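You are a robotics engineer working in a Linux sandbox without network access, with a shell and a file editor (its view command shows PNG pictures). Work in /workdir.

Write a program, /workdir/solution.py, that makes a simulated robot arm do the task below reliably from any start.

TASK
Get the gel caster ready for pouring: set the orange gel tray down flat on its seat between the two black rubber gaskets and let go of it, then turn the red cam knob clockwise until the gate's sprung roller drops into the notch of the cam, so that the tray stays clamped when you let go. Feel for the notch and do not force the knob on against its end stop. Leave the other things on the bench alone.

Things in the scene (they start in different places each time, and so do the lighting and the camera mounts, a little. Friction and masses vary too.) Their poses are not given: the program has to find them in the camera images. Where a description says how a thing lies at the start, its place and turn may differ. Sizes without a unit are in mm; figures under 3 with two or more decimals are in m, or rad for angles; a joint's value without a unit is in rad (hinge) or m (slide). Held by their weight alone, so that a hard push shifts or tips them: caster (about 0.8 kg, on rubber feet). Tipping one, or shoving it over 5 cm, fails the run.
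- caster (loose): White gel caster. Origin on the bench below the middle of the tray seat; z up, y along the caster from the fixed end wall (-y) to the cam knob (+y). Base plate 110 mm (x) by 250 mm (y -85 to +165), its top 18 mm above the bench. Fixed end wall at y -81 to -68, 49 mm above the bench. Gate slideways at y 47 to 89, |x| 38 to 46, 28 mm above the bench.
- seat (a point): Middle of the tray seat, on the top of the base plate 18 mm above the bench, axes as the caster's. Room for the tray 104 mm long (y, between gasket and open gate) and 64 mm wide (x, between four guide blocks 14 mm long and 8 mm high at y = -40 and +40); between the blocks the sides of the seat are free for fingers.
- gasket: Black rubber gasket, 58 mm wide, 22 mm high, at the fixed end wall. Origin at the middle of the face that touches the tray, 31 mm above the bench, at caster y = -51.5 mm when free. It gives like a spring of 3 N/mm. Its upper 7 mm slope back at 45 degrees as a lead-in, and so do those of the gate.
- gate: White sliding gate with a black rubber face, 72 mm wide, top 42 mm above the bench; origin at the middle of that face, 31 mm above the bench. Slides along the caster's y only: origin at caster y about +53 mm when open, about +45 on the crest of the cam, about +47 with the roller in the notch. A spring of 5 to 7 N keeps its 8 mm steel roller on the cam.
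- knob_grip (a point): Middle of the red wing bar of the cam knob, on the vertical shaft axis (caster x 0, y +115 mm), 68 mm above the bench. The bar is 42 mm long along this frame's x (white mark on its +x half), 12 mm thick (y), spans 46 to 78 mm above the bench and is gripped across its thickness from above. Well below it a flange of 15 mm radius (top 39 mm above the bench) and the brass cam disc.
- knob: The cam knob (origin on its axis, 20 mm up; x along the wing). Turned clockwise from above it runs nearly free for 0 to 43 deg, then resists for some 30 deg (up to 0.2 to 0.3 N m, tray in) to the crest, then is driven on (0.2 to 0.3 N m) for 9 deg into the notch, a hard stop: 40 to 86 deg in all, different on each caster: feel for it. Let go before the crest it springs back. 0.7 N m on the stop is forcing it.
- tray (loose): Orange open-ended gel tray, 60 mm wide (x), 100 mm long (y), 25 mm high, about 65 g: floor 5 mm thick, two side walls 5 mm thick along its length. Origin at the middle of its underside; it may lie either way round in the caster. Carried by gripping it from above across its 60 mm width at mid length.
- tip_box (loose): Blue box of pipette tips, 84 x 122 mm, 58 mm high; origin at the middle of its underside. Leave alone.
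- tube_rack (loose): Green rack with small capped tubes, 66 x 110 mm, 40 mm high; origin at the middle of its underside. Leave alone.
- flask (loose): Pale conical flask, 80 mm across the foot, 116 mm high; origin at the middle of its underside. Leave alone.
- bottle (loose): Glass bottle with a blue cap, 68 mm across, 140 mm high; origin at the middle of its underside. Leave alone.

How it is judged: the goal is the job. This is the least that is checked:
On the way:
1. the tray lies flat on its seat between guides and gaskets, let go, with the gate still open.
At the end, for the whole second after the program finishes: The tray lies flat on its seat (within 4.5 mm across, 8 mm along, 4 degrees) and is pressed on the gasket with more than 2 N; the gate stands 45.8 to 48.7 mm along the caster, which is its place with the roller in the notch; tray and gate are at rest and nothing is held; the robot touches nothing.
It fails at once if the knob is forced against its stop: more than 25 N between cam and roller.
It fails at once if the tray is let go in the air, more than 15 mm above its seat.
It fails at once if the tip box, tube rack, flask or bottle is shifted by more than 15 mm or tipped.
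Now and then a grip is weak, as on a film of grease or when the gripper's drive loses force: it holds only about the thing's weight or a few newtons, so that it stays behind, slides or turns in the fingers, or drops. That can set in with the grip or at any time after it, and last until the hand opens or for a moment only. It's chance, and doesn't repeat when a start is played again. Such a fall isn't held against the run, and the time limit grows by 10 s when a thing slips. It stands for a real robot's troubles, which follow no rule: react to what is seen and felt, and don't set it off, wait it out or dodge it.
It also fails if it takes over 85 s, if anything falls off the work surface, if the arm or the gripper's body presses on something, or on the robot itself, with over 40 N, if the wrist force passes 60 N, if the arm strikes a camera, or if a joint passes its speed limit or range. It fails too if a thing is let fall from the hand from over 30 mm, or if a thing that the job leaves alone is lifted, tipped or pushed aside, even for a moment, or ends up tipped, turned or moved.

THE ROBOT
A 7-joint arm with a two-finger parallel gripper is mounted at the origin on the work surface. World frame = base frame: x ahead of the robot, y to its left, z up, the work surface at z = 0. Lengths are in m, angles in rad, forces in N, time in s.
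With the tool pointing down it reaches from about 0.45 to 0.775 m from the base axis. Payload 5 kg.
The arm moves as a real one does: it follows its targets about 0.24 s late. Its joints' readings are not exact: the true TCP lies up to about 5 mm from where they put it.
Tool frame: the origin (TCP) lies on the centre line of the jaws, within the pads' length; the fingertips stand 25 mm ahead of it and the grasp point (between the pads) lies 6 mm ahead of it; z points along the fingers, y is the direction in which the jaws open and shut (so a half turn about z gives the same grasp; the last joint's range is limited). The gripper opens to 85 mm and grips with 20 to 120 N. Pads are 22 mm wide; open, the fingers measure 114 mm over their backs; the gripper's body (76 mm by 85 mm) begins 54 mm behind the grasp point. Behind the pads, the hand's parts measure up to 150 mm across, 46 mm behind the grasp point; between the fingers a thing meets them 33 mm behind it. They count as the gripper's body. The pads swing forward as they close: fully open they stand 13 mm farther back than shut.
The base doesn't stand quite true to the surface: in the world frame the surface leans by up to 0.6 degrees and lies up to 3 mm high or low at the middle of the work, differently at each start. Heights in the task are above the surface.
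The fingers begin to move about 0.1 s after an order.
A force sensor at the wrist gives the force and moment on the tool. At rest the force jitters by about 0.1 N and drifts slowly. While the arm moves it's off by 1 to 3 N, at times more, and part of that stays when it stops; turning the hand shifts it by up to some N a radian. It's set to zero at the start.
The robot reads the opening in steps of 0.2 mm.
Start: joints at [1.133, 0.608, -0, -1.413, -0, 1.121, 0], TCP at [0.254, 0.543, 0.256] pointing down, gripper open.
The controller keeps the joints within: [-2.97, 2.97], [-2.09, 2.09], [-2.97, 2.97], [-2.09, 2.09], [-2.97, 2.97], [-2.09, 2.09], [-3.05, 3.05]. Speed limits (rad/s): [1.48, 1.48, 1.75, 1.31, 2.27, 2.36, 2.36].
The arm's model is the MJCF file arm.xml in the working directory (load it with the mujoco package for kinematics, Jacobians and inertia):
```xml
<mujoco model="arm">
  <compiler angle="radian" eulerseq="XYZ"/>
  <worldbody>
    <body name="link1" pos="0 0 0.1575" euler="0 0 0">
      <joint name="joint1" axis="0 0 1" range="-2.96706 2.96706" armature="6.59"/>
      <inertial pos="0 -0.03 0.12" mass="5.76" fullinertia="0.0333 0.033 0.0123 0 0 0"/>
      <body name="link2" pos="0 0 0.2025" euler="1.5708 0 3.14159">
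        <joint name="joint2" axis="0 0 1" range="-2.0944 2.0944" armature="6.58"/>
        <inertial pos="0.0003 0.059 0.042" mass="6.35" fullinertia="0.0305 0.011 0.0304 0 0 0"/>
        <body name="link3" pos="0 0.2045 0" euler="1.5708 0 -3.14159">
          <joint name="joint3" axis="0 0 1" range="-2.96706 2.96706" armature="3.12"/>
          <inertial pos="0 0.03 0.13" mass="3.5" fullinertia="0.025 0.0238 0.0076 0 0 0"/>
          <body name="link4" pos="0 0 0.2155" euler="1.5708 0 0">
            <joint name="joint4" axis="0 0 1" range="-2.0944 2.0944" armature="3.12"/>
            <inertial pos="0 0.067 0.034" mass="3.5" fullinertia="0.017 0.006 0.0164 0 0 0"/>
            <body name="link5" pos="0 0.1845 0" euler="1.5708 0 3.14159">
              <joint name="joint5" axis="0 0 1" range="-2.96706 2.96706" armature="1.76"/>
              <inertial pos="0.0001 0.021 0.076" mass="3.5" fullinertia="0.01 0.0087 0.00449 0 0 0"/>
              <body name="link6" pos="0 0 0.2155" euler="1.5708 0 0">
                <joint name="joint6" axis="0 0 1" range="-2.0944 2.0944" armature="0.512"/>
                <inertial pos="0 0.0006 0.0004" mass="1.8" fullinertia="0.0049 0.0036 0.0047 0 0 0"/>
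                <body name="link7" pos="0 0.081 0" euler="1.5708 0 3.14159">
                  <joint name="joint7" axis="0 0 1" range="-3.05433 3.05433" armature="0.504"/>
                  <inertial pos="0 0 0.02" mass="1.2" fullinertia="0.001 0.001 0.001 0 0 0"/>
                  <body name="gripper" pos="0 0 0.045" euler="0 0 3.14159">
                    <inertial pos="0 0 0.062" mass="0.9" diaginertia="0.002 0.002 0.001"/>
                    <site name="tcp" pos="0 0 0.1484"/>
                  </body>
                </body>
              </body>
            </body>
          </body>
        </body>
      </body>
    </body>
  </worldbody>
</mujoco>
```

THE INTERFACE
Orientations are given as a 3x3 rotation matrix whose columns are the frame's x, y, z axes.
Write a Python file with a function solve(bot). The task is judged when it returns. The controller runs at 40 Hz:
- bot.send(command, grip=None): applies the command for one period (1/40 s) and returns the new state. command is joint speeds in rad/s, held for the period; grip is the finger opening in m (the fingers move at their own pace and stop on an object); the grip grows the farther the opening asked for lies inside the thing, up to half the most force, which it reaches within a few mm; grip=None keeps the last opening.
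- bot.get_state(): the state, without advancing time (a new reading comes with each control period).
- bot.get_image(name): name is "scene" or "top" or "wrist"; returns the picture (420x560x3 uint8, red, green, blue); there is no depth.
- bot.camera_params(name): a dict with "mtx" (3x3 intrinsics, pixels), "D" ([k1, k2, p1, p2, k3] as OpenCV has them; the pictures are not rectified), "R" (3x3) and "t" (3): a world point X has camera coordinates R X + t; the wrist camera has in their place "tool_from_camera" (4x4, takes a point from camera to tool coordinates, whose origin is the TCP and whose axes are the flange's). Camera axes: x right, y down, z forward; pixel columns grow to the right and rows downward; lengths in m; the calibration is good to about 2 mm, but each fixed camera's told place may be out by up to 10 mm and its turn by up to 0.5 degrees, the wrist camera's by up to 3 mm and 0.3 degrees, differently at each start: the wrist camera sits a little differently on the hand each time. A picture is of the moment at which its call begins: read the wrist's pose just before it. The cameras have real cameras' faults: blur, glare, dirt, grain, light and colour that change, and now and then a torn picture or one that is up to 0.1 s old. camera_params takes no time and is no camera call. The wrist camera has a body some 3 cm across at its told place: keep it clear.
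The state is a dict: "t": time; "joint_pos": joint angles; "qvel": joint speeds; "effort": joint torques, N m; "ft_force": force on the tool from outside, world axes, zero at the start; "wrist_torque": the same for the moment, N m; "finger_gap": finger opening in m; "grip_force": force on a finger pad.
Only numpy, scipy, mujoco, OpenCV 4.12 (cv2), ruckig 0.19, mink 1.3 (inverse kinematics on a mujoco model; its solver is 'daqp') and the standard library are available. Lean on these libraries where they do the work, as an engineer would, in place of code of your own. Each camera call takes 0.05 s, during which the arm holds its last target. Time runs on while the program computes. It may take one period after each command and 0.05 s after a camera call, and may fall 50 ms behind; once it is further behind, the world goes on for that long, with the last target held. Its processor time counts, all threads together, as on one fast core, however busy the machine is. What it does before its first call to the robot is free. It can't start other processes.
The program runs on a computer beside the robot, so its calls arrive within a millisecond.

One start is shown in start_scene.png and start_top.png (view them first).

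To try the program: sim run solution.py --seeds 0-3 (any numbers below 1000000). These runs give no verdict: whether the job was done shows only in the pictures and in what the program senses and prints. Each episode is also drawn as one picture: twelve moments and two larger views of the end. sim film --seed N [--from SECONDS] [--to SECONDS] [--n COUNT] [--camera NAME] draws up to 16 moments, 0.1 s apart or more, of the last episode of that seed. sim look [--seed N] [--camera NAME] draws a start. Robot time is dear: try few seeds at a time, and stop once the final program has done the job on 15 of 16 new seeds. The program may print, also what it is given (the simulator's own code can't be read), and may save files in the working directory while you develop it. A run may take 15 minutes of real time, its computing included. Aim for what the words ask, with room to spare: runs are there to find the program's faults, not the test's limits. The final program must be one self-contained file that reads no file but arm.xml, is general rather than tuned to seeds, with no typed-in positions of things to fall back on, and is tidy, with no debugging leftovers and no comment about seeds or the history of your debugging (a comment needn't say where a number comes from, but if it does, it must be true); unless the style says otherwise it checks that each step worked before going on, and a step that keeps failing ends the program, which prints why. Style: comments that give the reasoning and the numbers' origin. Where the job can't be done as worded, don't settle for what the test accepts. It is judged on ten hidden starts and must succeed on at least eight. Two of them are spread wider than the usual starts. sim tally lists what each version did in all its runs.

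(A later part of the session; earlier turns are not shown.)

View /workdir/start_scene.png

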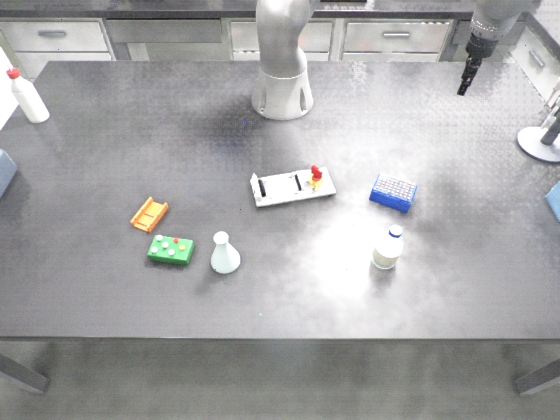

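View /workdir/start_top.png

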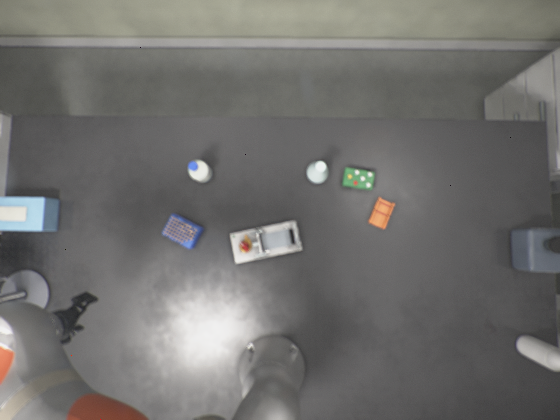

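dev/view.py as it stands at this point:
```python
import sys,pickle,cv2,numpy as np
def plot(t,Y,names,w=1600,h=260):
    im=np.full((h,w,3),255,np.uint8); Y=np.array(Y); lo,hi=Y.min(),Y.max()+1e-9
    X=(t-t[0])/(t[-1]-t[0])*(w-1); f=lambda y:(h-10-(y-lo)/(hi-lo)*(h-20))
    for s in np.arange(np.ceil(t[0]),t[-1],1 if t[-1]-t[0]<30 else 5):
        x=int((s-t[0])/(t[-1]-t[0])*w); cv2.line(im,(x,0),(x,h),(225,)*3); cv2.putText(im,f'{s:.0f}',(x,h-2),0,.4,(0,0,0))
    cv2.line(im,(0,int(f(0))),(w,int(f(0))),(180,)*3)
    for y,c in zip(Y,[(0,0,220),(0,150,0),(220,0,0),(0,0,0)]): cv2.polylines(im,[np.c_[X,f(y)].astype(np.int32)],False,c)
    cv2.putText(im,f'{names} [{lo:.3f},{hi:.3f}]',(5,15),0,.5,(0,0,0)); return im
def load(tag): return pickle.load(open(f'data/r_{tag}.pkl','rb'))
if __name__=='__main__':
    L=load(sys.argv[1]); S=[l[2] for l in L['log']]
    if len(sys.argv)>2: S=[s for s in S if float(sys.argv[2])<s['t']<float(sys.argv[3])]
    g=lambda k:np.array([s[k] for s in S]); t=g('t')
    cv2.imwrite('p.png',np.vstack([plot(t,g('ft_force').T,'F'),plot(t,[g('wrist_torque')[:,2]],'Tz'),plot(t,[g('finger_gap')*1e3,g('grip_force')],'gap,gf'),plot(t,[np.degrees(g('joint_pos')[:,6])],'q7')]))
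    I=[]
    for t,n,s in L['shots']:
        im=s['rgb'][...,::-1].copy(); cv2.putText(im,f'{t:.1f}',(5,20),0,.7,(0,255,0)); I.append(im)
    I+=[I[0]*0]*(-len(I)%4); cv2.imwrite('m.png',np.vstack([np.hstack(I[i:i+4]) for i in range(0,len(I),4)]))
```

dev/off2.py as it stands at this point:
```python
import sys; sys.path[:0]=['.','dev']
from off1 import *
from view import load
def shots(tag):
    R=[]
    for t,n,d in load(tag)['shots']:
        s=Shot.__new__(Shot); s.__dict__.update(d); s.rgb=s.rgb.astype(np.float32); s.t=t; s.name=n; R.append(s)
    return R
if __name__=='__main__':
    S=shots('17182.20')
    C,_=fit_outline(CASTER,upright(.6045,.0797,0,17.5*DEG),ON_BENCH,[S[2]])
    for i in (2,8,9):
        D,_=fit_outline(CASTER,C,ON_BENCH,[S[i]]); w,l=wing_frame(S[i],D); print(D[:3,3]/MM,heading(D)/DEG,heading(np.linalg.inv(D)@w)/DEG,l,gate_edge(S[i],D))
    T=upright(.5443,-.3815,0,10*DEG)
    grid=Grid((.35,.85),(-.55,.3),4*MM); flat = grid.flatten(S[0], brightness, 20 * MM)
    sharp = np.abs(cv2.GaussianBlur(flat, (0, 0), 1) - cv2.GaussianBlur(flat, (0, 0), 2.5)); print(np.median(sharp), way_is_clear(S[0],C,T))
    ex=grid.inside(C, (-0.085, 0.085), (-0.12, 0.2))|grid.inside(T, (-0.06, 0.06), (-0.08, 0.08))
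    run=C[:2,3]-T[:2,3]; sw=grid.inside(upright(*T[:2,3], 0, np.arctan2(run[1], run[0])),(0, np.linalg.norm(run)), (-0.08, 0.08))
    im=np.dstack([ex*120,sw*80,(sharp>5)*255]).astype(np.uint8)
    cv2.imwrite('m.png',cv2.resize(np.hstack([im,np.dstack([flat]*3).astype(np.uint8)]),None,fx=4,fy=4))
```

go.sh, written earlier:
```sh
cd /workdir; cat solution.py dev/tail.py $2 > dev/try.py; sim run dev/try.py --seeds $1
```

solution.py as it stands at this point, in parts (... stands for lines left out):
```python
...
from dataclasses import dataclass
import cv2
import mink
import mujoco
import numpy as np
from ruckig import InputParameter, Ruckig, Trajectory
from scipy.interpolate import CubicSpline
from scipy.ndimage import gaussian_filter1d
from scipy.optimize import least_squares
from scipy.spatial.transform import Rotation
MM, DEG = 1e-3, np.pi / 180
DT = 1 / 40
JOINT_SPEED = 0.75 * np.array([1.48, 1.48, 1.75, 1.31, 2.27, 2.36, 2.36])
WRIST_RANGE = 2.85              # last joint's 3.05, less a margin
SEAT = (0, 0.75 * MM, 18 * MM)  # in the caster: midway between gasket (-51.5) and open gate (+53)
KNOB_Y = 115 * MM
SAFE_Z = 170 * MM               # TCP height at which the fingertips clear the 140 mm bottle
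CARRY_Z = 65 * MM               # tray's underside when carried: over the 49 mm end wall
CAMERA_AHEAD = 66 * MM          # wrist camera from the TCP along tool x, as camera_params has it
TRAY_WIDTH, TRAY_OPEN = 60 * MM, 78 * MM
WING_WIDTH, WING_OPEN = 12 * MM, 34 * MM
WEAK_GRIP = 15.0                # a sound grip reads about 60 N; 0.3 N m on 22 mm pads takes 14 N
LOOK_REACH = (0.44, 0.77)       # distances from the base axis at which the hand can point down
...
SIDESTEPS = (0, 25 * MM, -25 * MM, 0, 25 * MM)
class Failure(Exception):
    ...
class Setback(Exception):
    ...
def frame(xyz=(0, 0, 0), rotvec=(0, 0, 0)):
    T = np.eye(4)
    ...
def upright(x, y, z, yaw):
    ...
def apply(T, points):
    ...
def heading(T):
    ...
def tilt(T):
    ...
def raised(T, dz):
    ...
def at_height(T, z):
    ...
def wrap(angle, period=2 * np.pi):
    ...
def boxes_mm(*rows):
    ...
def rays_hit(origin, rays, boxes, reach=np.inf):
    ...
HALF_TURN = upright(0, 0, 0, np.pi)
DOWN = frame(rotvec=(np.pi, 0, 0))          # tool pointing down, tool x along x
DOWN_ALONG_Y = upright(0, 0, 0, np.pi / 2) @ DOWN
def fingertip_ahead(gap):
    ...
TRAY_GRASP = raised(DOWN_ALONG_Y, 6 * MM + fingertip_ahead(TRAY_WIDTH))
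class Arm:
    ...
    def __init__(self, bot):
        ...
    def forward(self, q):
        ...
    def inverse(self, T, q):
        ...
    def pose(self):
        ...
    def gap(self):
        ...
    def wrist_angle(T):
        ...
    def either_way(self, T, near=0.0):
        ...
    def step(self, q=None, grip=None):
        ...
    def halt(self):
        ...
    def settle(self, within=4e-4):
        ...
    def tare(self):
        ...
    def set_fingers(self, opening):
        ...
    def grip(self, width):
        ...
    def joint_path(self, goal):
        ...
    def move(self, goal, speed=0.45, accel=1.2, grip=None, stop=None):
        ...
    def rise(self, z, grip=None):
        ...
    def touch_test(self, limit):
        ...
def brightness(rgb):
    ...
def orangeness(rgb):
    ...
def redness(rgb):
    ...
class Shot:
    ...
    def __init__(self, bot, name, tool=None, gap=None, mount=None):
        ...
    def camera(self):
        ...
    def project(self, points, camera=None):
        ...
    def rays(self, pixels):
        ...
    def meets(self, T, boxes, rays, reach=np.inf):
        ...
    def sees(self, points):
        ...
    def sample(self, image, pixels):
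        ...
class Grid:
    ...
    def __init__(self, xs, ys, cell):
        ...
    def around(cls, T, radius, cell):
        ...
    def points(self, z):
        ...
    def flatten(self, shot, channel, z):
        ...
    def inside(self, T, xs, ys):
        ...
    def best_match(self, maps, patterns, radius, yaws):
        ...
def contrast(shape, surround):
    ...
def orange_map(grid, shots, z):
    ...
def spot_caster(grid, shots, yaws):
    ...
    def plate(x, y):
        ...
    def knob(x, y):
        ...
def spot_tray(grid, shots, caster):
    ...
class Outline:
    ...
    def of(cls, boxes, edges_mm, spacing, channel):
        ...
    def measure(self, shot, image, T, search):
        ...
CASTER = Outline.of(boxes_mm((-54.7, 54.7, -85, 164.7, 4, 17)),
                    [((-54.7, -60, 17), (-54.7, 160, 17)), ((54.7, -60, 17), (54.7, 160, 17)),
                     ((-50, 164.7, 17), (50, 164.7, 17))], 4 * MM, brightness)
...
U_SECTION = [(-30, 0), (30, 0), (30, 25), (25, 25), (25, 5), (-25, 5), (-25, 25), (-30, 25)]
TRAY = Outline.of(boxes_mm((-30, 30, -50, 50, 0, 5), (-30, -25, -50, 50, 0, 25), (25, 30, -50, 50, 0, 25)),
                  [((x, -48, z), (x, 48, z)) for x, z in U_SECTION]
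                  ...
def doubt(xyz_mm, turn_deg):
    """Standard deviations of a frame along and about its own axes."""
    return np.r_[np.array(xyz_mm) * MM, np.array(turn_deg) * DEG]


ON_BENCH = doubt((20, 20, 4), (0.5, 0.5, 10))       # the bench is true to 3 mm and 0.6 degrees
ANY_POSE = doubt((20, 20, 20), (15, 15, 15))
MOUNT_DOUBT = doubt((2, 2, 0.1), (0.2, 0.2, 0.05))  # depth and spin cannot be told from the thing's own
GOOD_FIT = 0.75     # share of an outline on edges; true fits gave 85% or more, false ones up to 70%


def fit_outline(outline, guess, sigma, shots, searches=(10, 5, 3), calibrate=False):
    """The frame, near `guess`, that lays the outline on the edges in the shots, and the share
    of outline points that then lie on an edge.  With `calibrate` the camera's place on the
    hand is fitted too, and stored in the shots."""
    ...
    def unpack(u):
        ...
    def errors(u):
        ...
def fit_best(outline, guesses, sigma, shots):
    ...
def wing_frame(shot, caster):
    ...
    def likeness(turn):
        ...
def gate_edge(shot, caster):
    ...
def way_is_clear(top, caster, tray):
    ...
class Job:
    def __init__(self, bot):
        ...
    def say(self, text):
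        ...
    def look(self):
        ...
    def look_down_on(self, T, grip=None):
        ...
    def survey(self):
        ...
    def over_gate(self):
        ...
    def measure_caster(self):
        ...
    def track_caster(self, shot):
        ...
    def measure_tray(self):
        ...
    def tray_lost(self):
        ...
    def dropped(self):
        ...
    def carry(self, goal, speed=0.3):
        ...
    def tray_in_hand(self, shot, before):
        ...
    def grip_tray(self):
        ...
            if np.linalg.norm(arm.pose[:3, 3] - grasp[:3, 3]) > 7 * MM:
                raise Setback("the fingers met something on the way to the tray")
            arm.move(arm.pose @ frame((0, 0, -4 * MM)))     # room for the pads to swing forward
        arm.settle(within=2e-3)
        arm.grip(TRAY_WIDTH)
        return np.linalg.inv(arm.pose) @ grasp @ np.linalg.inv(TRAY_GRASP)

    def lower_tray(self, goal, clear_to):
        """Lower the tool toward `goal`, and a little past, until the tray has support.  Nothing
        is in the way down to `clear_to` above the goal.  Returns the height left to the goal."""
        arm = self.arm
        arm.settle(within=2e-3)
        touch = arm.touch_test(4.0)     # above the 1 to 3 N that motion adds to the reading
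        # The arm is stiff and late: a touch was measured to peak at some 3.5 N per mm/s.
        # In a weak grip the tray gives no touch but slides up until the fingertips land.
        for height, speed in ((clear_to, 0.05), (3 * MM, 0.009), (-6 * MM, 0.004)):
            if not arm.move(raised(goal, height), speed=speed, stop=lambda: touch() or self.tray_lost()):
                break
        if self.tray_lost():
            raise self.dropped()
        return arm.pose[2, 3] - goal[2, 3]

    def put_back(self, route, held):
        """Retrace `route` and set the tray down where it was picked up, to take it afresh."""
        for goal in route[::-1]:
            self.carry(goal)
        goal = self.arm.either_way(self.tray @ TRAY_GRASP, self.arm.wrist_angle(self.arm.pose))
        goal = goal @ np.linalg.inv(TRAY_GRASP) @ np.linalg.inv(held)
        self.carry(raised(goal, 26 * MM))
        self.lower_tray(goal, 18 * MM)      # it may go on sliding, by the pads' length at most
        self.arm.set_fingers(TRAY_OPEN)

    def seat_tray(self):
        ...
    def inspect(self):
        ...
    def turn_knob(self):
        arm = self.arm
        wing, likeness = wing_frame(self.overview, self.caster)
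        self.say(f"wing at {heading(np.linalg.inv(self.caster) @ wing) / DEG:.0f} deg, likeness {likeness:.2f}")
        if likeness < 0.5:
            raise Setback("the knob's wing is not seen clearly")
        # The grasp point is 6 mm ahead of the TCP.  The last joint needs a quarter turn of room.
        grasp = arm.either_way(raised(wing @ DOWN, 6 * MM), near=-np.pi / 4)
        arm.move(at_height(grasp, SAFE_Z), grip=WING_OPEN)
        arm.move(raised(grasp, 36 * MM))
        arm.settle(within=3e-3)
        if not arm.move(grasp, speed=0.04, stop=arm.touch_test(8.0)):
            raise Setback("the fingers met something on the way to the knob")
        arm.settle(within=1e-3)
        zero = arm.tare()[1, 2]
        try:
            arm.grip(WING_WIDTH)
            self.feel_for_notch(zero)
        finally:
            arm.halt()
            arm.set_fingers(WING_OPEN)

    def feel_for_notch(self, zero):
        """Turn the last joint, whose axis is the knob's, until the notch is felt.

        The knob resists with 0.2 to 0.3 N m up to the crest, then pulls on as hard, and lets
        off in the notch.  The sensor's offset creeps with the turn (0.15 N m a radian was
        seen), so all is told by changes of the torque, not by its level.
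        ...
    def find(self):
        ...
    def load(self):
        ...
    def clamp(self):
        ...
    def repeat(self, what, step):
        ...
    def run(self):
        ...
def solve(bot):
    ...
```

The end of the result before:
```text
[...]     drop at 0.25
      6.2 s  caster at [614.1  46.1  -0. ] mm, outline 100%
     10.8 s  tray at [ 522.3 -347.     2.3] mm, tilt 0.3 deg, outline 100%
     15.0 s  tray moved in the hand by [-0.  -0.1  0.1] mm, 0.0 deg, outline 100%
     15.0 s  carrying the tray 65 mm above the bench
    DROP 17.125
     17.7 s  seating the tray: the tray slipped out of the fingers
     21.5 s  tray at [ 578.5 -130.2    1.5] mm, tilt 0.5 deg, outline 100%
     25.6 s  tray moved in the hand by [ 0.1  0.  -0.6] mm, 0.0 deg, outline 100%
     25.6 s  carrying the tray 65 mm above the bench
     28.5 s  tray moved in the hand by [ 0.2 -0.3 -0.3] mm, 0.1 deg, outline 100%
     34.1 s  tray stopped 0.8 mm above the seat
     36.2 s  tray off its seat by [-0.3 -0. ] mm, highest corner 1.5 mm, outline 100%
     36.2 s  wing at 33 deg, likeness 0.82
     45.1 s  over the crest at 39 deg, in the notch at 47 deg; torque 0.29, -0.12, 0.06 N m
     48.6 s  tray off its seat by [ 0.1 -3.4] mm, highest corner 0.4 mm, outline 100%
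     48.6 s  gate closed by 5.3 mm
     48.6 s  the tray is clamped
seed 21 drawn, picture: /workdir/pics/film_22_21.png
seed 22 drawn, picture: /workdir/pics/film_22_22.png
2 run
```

```bash
cd /workdir; sed -i 's/true fits gave 85% or more/true fits gave over 80%/' solution.py; python3 dev/view.py 17920_871 28 56
cat > dev/weak.py <<'E'

# dev only: weaken the grip by easing the order to about the thing's width
_send=Rec.send; F={'n':0,'ph':None,'t':None}
def mark(name):
    f=getattr(Job,name)
    def g(s,*a,**k):
        if name==F['m'][0] and F['t'] is None: F['t']=s.arm.state['t']+F['m'][1]
        return f(s,*a,**k)
    setattr(Job,name,g)
for n in ('feel_for_notch','lower_tray','carry'): mark(n)
MODES=[('feel_for_notch',2.5,.0135,1.0),('lower_tray',.6,.0603,.1),('feel_for_notch',4.2,.016,.3),('carry',2.0,.0603,.1),('lower_tray',.2,.0615,.4)]
def send(s,c,grip=None):
    if 'm' not in F:
        import os
        for k in range(100):
            try: os.close(os.open(f'data/lock{k}',os.O_CREAT|os.O_EXCL)); break
            except FileExistsError: pass
        F['m']=MODES[k%len(MODES)]; print('mode',F['m'])
    if grip is not None: F['g']=grip
    if F['t'] and s.last['t']>F['t'] and F['n']<2:
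        if s.last['t']<F['t']+F['m'][3] and grip is None: grip=F['m'][2]; F['n']=1
        else: grip=F['g']; F['n']=2; print('weak ended',s.last['t'])
    return _send(s,c,grip)
Rec.send=send
E
sh dev/go.sh 23-27 dev/weak.py
```

View /workdir/p.png

```text
seed 23: ran (38.78 s, 0.31 s of it while the program computed)
  peaks (forces smoothed over 0.04 s; joint_speed as a share of its limit): {'wrist_N': 12.27, 'joint_speed': 0.71}
  printed:
    log 18034_625
    mode ('lower_tray', 0.6, 0.0603, 0.1)
      6.7 s  caster at [549.5 -36.6   8.3] mm, outline 100%
     13.1 s  tray at [ 578.2 -273.     8.6] mm, tilt 1.2 deg, outline 86%
     17.5 s  tray moved in the hand by [-0.3  0.9  2.3] mm, 0.3 deg, outline 100%
     17.5 s  carrying the tray 65 mm above the bench
     20.5 s  tray moved in the hand by [ 0.1 -0.5 -0.8] mm, 0.0 deg, outline 90%
    weak ended 22.1583
     22.4 s  seating the tray: the tray slipped out of the fingers
     24.1 s  tray off its seat by [-2.3 -1.6] mm, highest corner 0.8 mm, outline 97%
     24.1 s  wing at 32 deg, likeness 0.75
     33.8 s  over the crest at 43 deg, in the notch at 53 deg; torque 0.22, -0.23, -0.05 N m
     37.3 s  tray off its seat by [-2.1 -2.8] mm, highest corner 1.0 mm, outline 94%
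     37.3 s  gate closed by 5.5 mm
     37.3 s  the tray is clamped
seed 24: stopped at 85.00 s: out of time (85.0 s, 0.57 s of it while the program computed)
  peaks (forces smoothed over 0.04 s; joint_speed as a share of its limit): {'wrist_N': 15.46, 'joint_speed': 0.71}
  printed:
    log 18034_941
    mode ('feel_for_notch', 4.2, 0.016, 0.3)
      6.5 s  caster at [483.   37.3   4. ] mm, outline 80%
     11.8 s  tray at [ 569.3 -362.9    1.3] mm, tilt 0.4 deg, outline 97%
     16.0 s  tray moved in the hand by [0.2 1.1 1.3] mm, 0.2 deg, outline 95%
     16.0 s  carrying the tray 65 mm above the bench
     19.6 s  tray moved in the hand by [ -1.   -3.2 -12.6] mm, 1.0 deg, outline 88%
     22.8 s  tray stopped 14.9 mm above the seat
     22.8 s  tray moved in the hand by [ 0.   0.  -0.1] mm, 0.0 deg, outline 90%
     24.0 s  tray moved in the hand by [ 0.1 -0.2 -0.2] mm, 0.0 deg, outline 88%
     27.1 s  tray stopped 14.8 mm above the seat
     27.2 s  tray moved in the hand by [-0.   0.1  0. ] mm, 0.0 deg, outline 90%
     28.3 s  tray moved in the hand by [0.  0.3 0.6] mm, 0.3 deg, outline 90%
     31.4 s  tray stopped 15.3 mm above the seat
     31.5 s  tray moved in the hand by [ 0.  -0.3 -0.9] mm, 0.1 deg, outline 90%
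     41.6 s  seating the tray: the tray would not go on its seat and was put back
     46.8 s  tray at [ 572.5 -361.5    1.6] mm, tilt 2.3 deg, outline 80%
     51.3 s  tray moved in the hand by [0.1 0.5 1. ] mm, 0.3 deg, outline 95%
     51.3 s  carrying the tray 65 mm above the bench
     55.0 s  tray moved in the hand by [ -0.8  -3.3 -13. ] mm, 0.7 deg, outline 88%
     58.1 s  tray stopped 15.5 mm above the seat
     58.2 s  tray moved in the hand by [-0.   0.1 -0.1] mm, 0.0 deg, outline 88%
     59.3 s  tray moved in the hand by [ 0.1 -0.1 -0.1] mm, 0.0 deg, outline 88%
     62.4 s  tray stopped 15.3 mm above the seat
     62.5 s  tray moved in the hand by [-0.1  0.1  0.1] mm, 0.0 deg, outline 88%
     63.6 s  tray moved in the hand by [ 0.1 -0.  -0.1] mm, 0.0 deg, outline 88%
     66.7 s  tray stopped 15.1 mm above the seat
     66.8 s  tray moved in the hand by [-0.1  0.   0. ] mm, 0.0 deg, outline 88%
     76.8 s  seating the tray: the tray would not go on its seat and was put back
     80.8 s  tray at [ 573.9 -360.3    1.1] mm, tilt 0.3 deg, outline 97%
seed 25: ran (52.93 s, 0.3 s of it while the program computed)
  peaks (forces smoothed over 0.04 s; joint_speed as a share of its limit): {'wrist_N': 11.94, 'joint_speed': 0.71}
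  printed:
    log 18034_232
    mode ('feel_for_notch', 2.5, 0.0135, 1.0)
      6.7 s  caster at [533.2 -51.8   3.6] mm, outline 100%
     11.2 s  tray at [ 612.6 -215.9    4.5] mm, tilt 0.3 deg, outline 100%
     15.4 s  tray moved in the hand by [0.3 0.4 0.3] mm, 0.2 deg, outline 100%
     15.4 s  carrying the tray 65 mm above the bench
     18.4 s  tray moved in the hand by [ 0.1 -0.5 -1. ] mm, 0.0 deg, outline 97%
     25.8 s  tray stopped -5.8 mm above the seat
     27.6 s  tray off its seat by [-0.4  0.1] mm, highest corner 1.2 mm, outline 100%
     27.6 s  wing at 35 deg, likeness 0.80
    weak ended 34.925
     35.3 s  the grip on the knob gave way
     38.1 s  tray off its seat by [-0.5  0.2] mm, highest corner 2.2 mm, outline 100%
     38.1 s  gate closed by 0.3 mm
     38.1 s  clamping: the gate is not in its clamped place
     38.1 s  wing at 5 deg, likeness 0.83
     47.7 s  over the crest at 43 deg, in the notch at 51 deg; torque 0.27, -0.17, 0.02 N m
     51.5 s  tray off its seat by [-0.2 -3.4] mm, highest corner 1.0 mm, outline 100%
     51.5 s  gate closed by 5.8 mm
     51.5 s  the tray is clamped
seed 26: ran (42.49 s, 0.27 s of it while the program computed)
  peaks (forces smoothed over 0.04 s; joint_speed as a share of its limit): {'wrist_N': 11.77, 'joint_speed': 0.71}
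  printed:
    log 18034_79
    mode ('carry', 2.0, 0.0603, 0.1)
      6.2 s  caster at [ 5.787e+02  8.590e+01 -1.000e-01] mm, outline 100%
     12.1 s  tray at [ 492.9 -414.     3. ] mm, tilt 0.2 deg, outline 100%
     16.3 s  tray moved in the hand by [ 0.2  0.1 -0.1] mm, 0.1 deg, outline 100%
     16.3 s  carrying the tray 65 mm above the bench
    weak ended 17.3167
     20.2 s  tray moved in the hand by [ -0.1  -0.5 -14.3] mm, 0.1 deg, outline 90%
     25.4 s  tray stopped 1.7 mm above the seat
     27.2 s  tray off its seat by [ 0.3 -0.3] mm, highest corner 1.6 mm, outline 100%
     27.2 s  wing at 31 deg, likeness 0.80
     37.4 s  over the crest at 54 deg, in the notch at 63 deg; torque 0.30, -0.13, 0.05 N m
     41.0 s  tray off its seat by [ 0.4 -2.9] mm, highest corner 1.5 mm, outline 99%
     41.0 s  gate closed by 5.5 mm
     41.0 s  the tray is clamped
seed 27: ran (36.71 s, 0.28 s of it while the program computed)
  peaks (forces smoothed over 0.04 s; joint_speed as a share of its limit): {'wrist_N': 24.48, 'joint_speed': 0.71}
  printed:
    log 18102_970
    mode ('lower_tray', 0.2, 0.0615, 0.4)
      6.8 s  caster at [635.7 -65.7   3.9] mm, outline 100%
     11.1 s  tray at [ 415.4 -211.     2.5] mm, tilt 0.8 deg, outline 99%
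     15.2 s  tray moved in the hand by [-0.5  0.   0.5] mm, 0.1 deg, outline 100%
     15.2 s  carrying the tray 65 mm above the bench
     18.7 s  tray moved in the hand by [ 0.2 -0.5 -0.7] mm, 0.0 deg, outline 90%
    weak ended 20.1583
     20.4 s  seating the tray: the tray slipped out of the fingers
     22.2 s  tray off its seat by [-2.   0.6] mm, highest corner 1.6 mm, outline 100%
     22.2 s  wing at 31 deg, likeness 0.84
     31.8 s  over the crest at 45 deg, in the notch at 54 deg; torque 0.28, -0.16, 0.02 N m
     35.3 s  tray off its seat by [-1.6 -3. ] mm, highest corner 1.2 mm, outline 100%
     35.3 s  gate closed by 5.5 mm
     35.3 s  the tray is clamped
seed 23 drawn, picture: /workdir/pics/film_27_23.png
seed 24 drawn, picture: /workdir/pics/film_27_24.png
seed 25 drawn, picture: /workdir/pics/film_27_25.png
seed 26 drawn, picture: /workdir/pics/film_27_26.png
seed 27 drawn, picture: /workdir/pics/film_27_27.png
5 run
```

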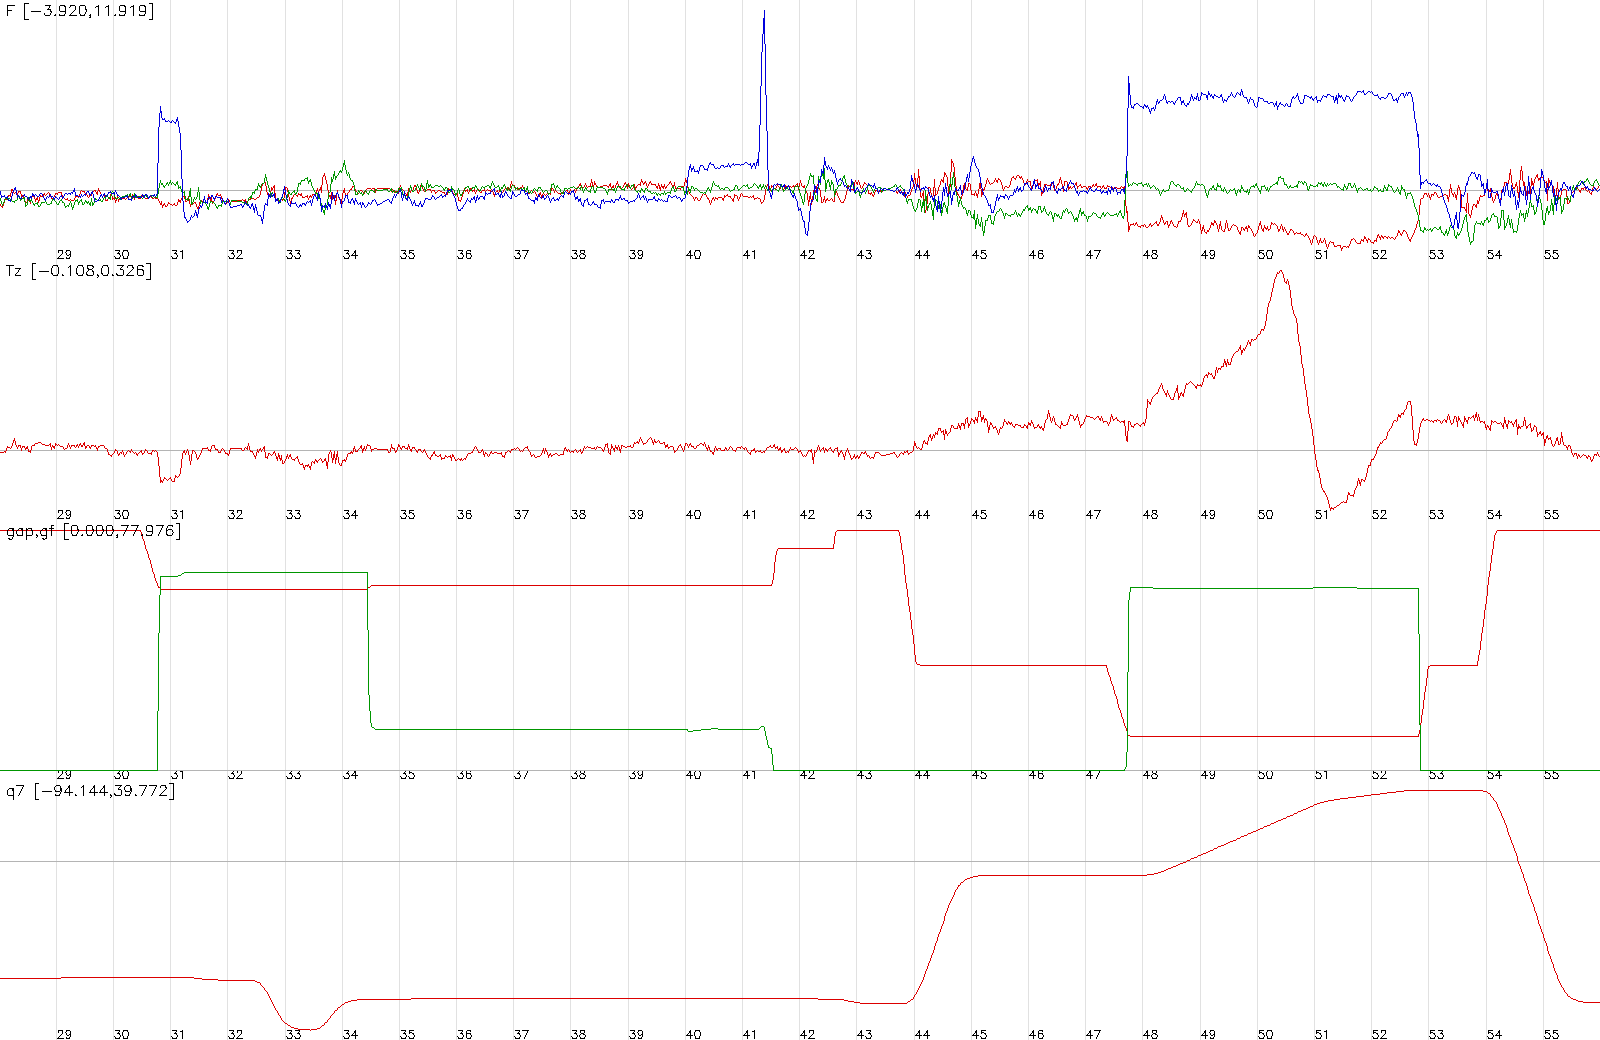

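```bash
cd /workdir; python3 - <<'E'
import sys; sys.path[:0]=['.','dev']
from off2 import *
S=shots('18034_941')
I=[s.rgb[...,::-1].astype(np.uint8) for s in S[:12]]
cv2.imwrite('m.png',np.vstack([np.hstack(I[i:i+4]) for i in (0,4,8)]))
O=[]
for s in S[6:9]:
    s.hidden_by=s.hidden_by[:1]
    T,sh=fit_outline(TRAY,s.tool@np.linalg.inv(TRAY_GRASP),doubt((2, 4, 3), (0.5, 0.2, 0.4)),[s]); print(s.t,sh,(TRAY_GRASP@np.linalg.inv(s.tool)@T)[:3,3]/MM)
    O.append(np.vstack([draw(s,TRAY,T)[280:660,400:780],cv2.resize(np.dstack([np.clip(orangeness(s.rgb)*1.5+40,0,255)]*3).astype(np.uint8),None,fx=2,fy=2)[280:660,400:780]]))
cv2.imwrite('p.png',cv2.resize(np.hstack(O),None,fx=1.5,fy=1.5))
E
```

View /workdir/m.png

View /workdir/p.png

```text
15.9583 0.95 [-0.11  1.09  0.91]
19.5833 0.7931034482758621 [ 0.39 -0.98 -0.77]
22.8333 0.8275862068965517 [ 0.08 -1.1  -2.45]
```

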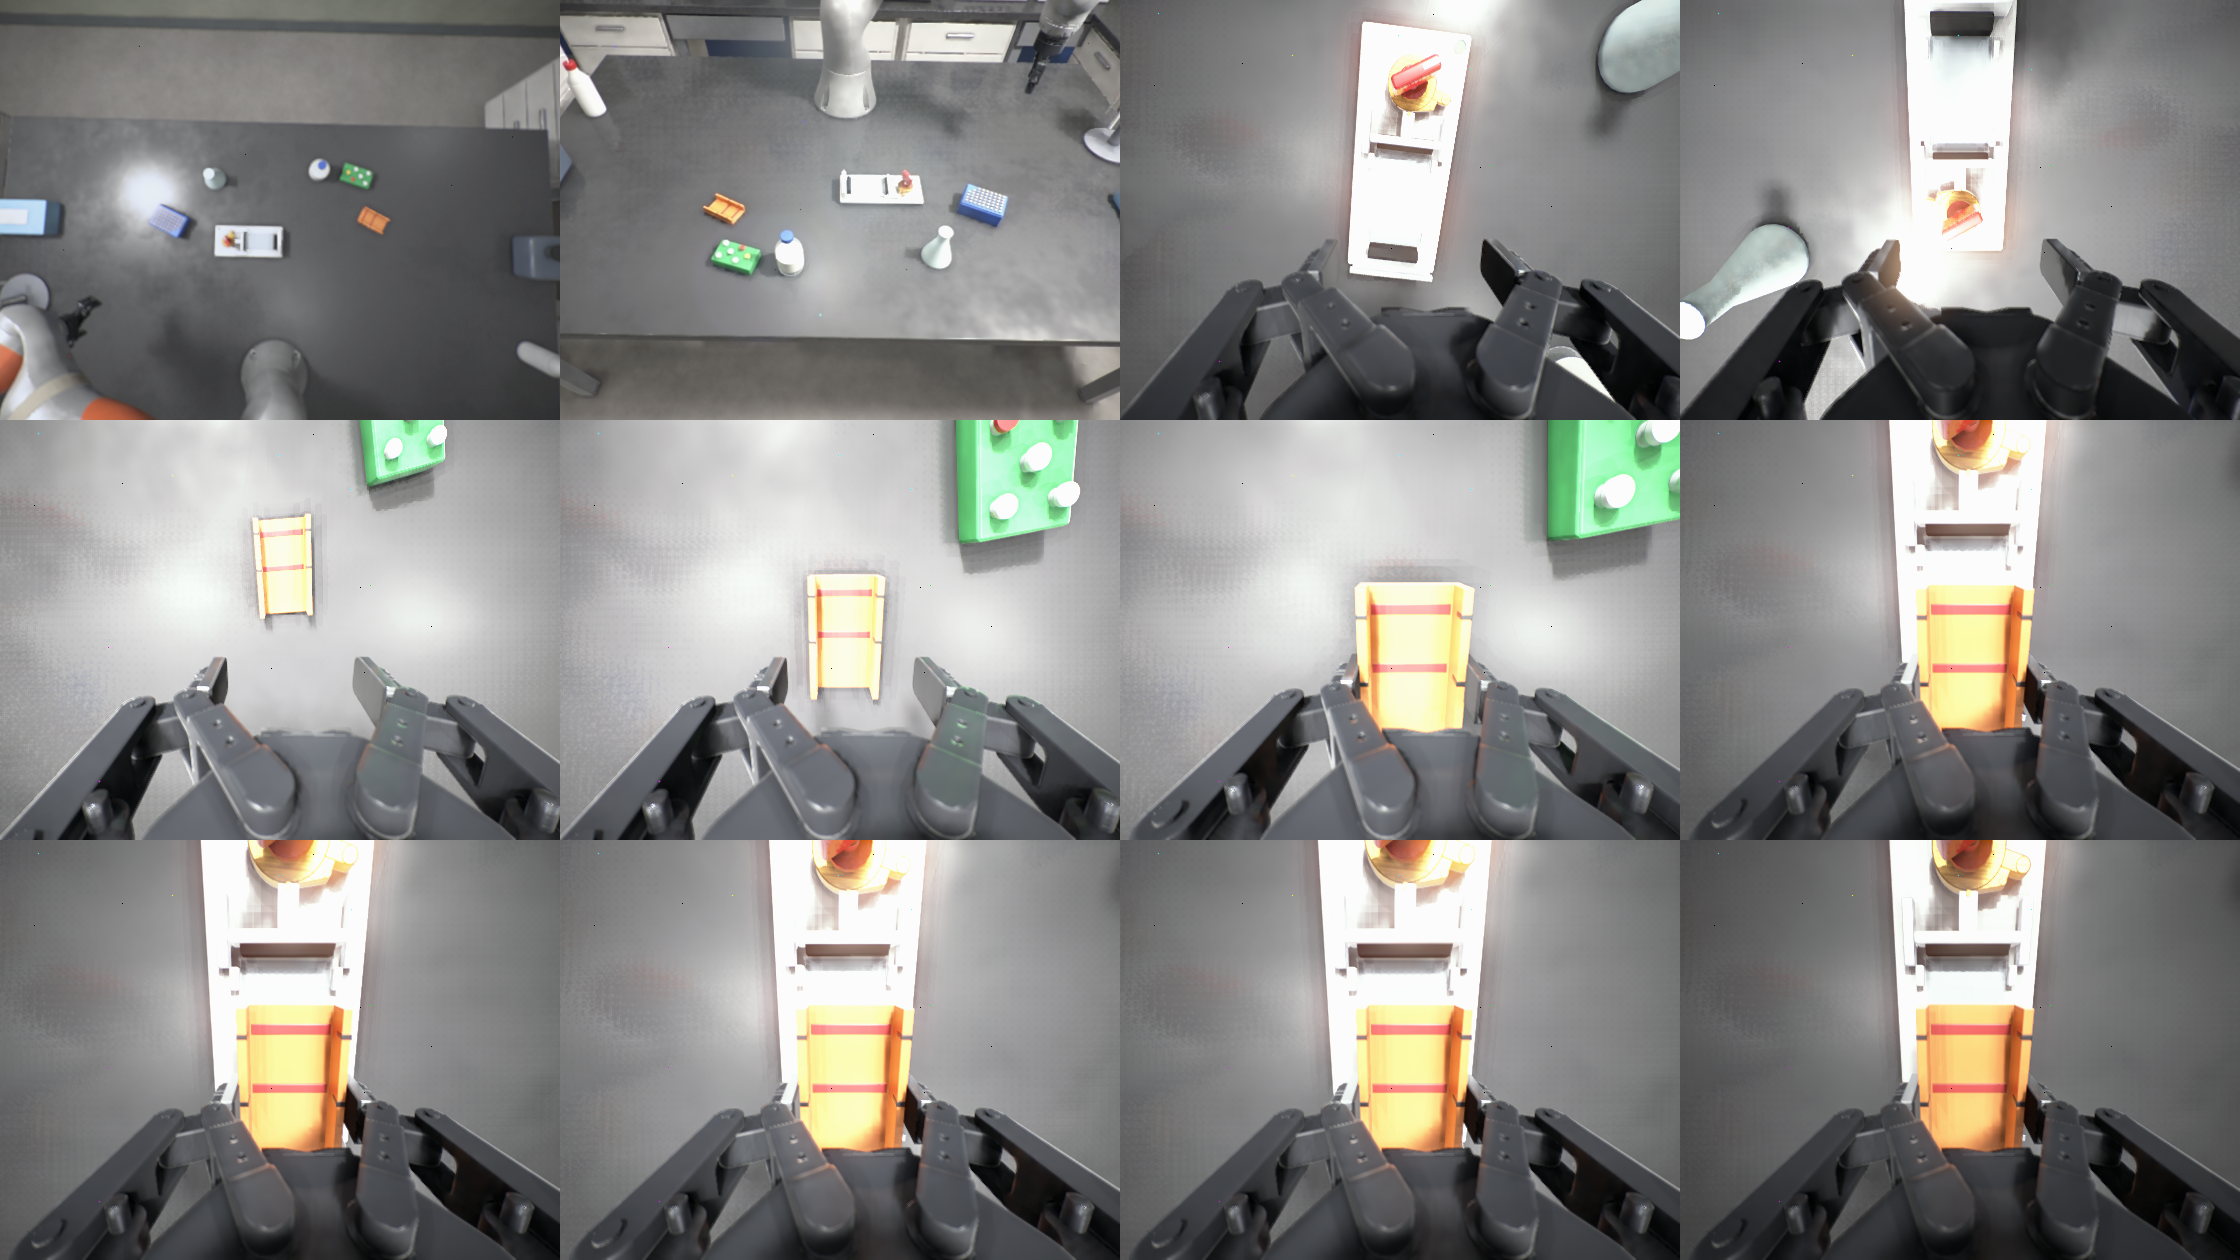

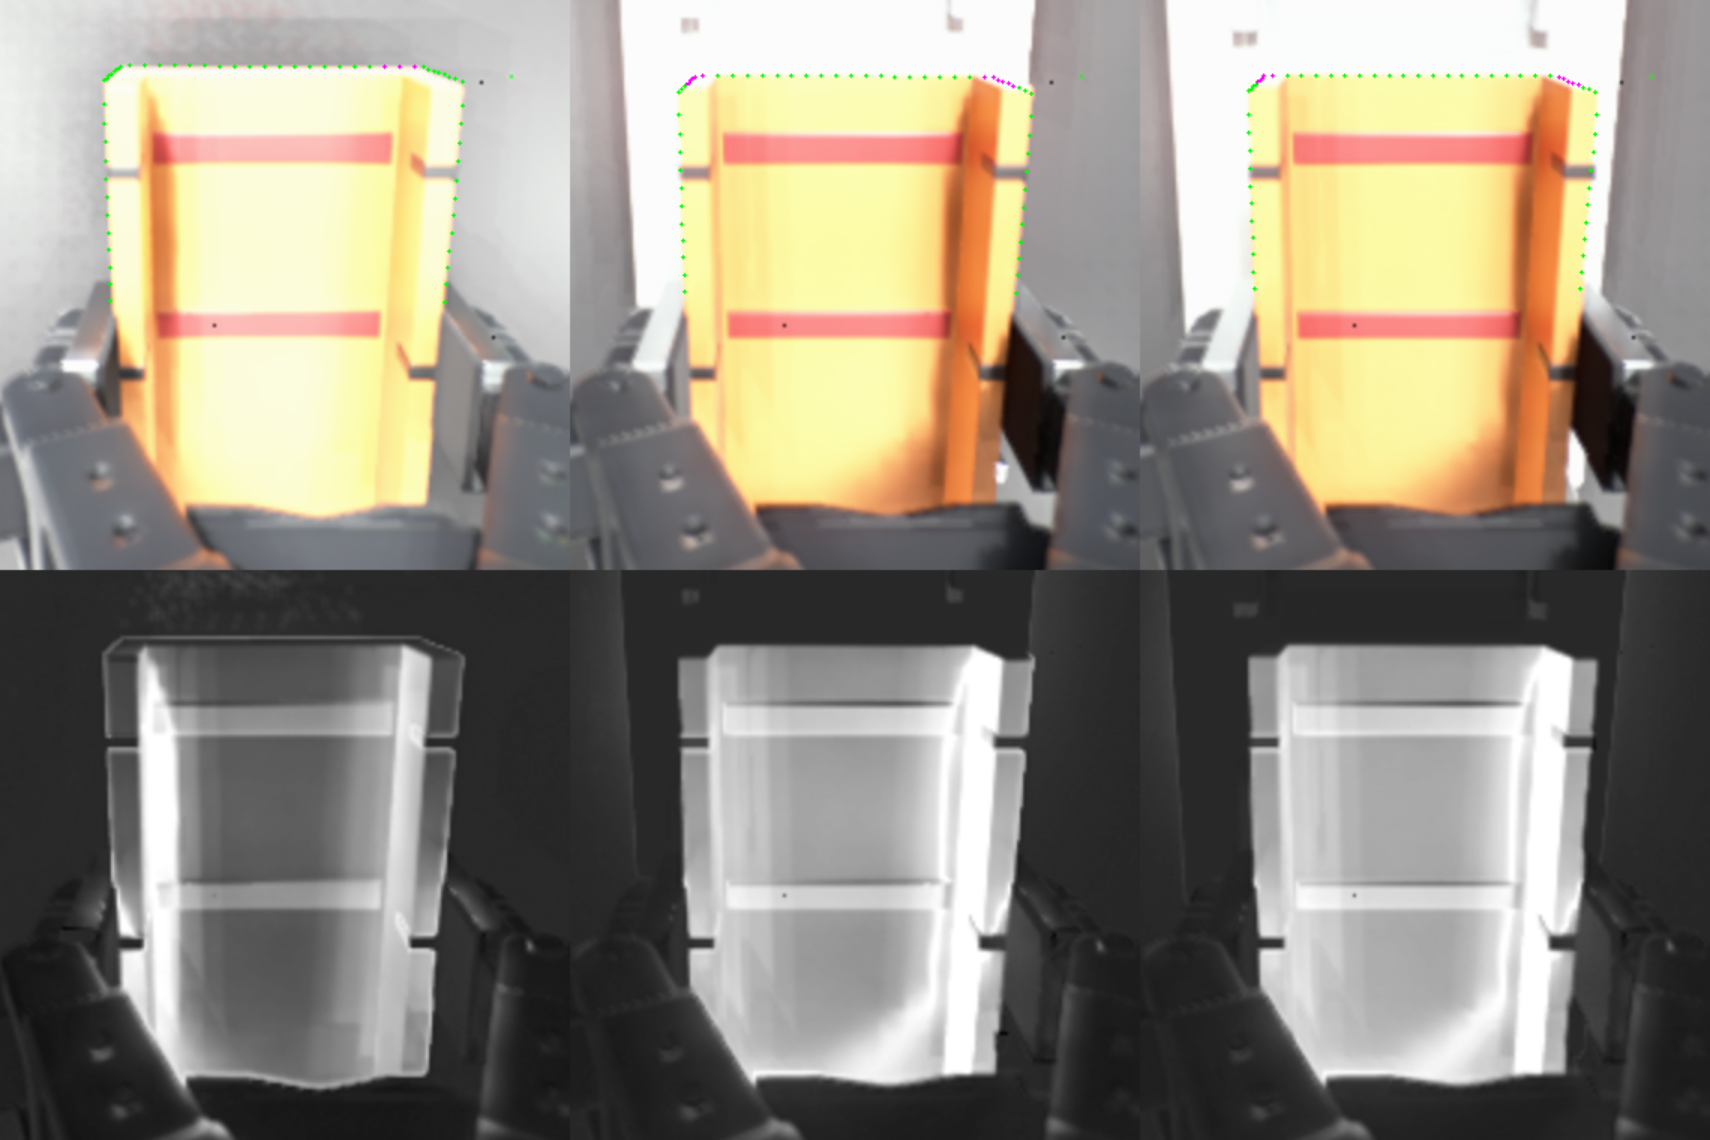

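```bash
cd /workdir; python3 - <<'E'
import sys; sys.path[:0]=['.','dev']
from off2 import *
S=shots('18034_941')
g=Grid((0.2, 0.9), (-0.64, 0.64), 5 * MM)
C=spot_caster(g,S[:2],np.arange(0,360,6)*DEG); print(C[:3,3]/MM,heading(C)/DEG)
grid=Grid.around(C@frame((0,.057,0)),.2,.0025)
C0=spot_caster(grid,[S[2]],heading(C)+np.arange(-16,17,2)*DEG); print(C0[:3,3]/MM,heading(C0)/DEG)
flat=grid.flatten(S[2],brightness,SEAT[2]); b=np.tanh((flat - cv2.blur(flat, (40,40))) / 20); o=orange_map(grid,[S[2]],.04)
C1,s=fit_outline(CASTER,C0,ON_BENCH,[S[2]]); print(C1[:3,3]/MM,s)
cv2.imwrite('m.png',np.hstack([cv2.resize(np.dstack([np.vstack([flat,b*127+127,o*255])]*3).astype(np.uint8),(280,840)),draw(S[2],CASTER,C1)]))
E
```

View /workdir/m.png

```text
[485.  75.   0.] 6.0
[481.54  54.19   0.  ] -1.9999999999999991
[483.13  63.62   3.88] 1.0
```

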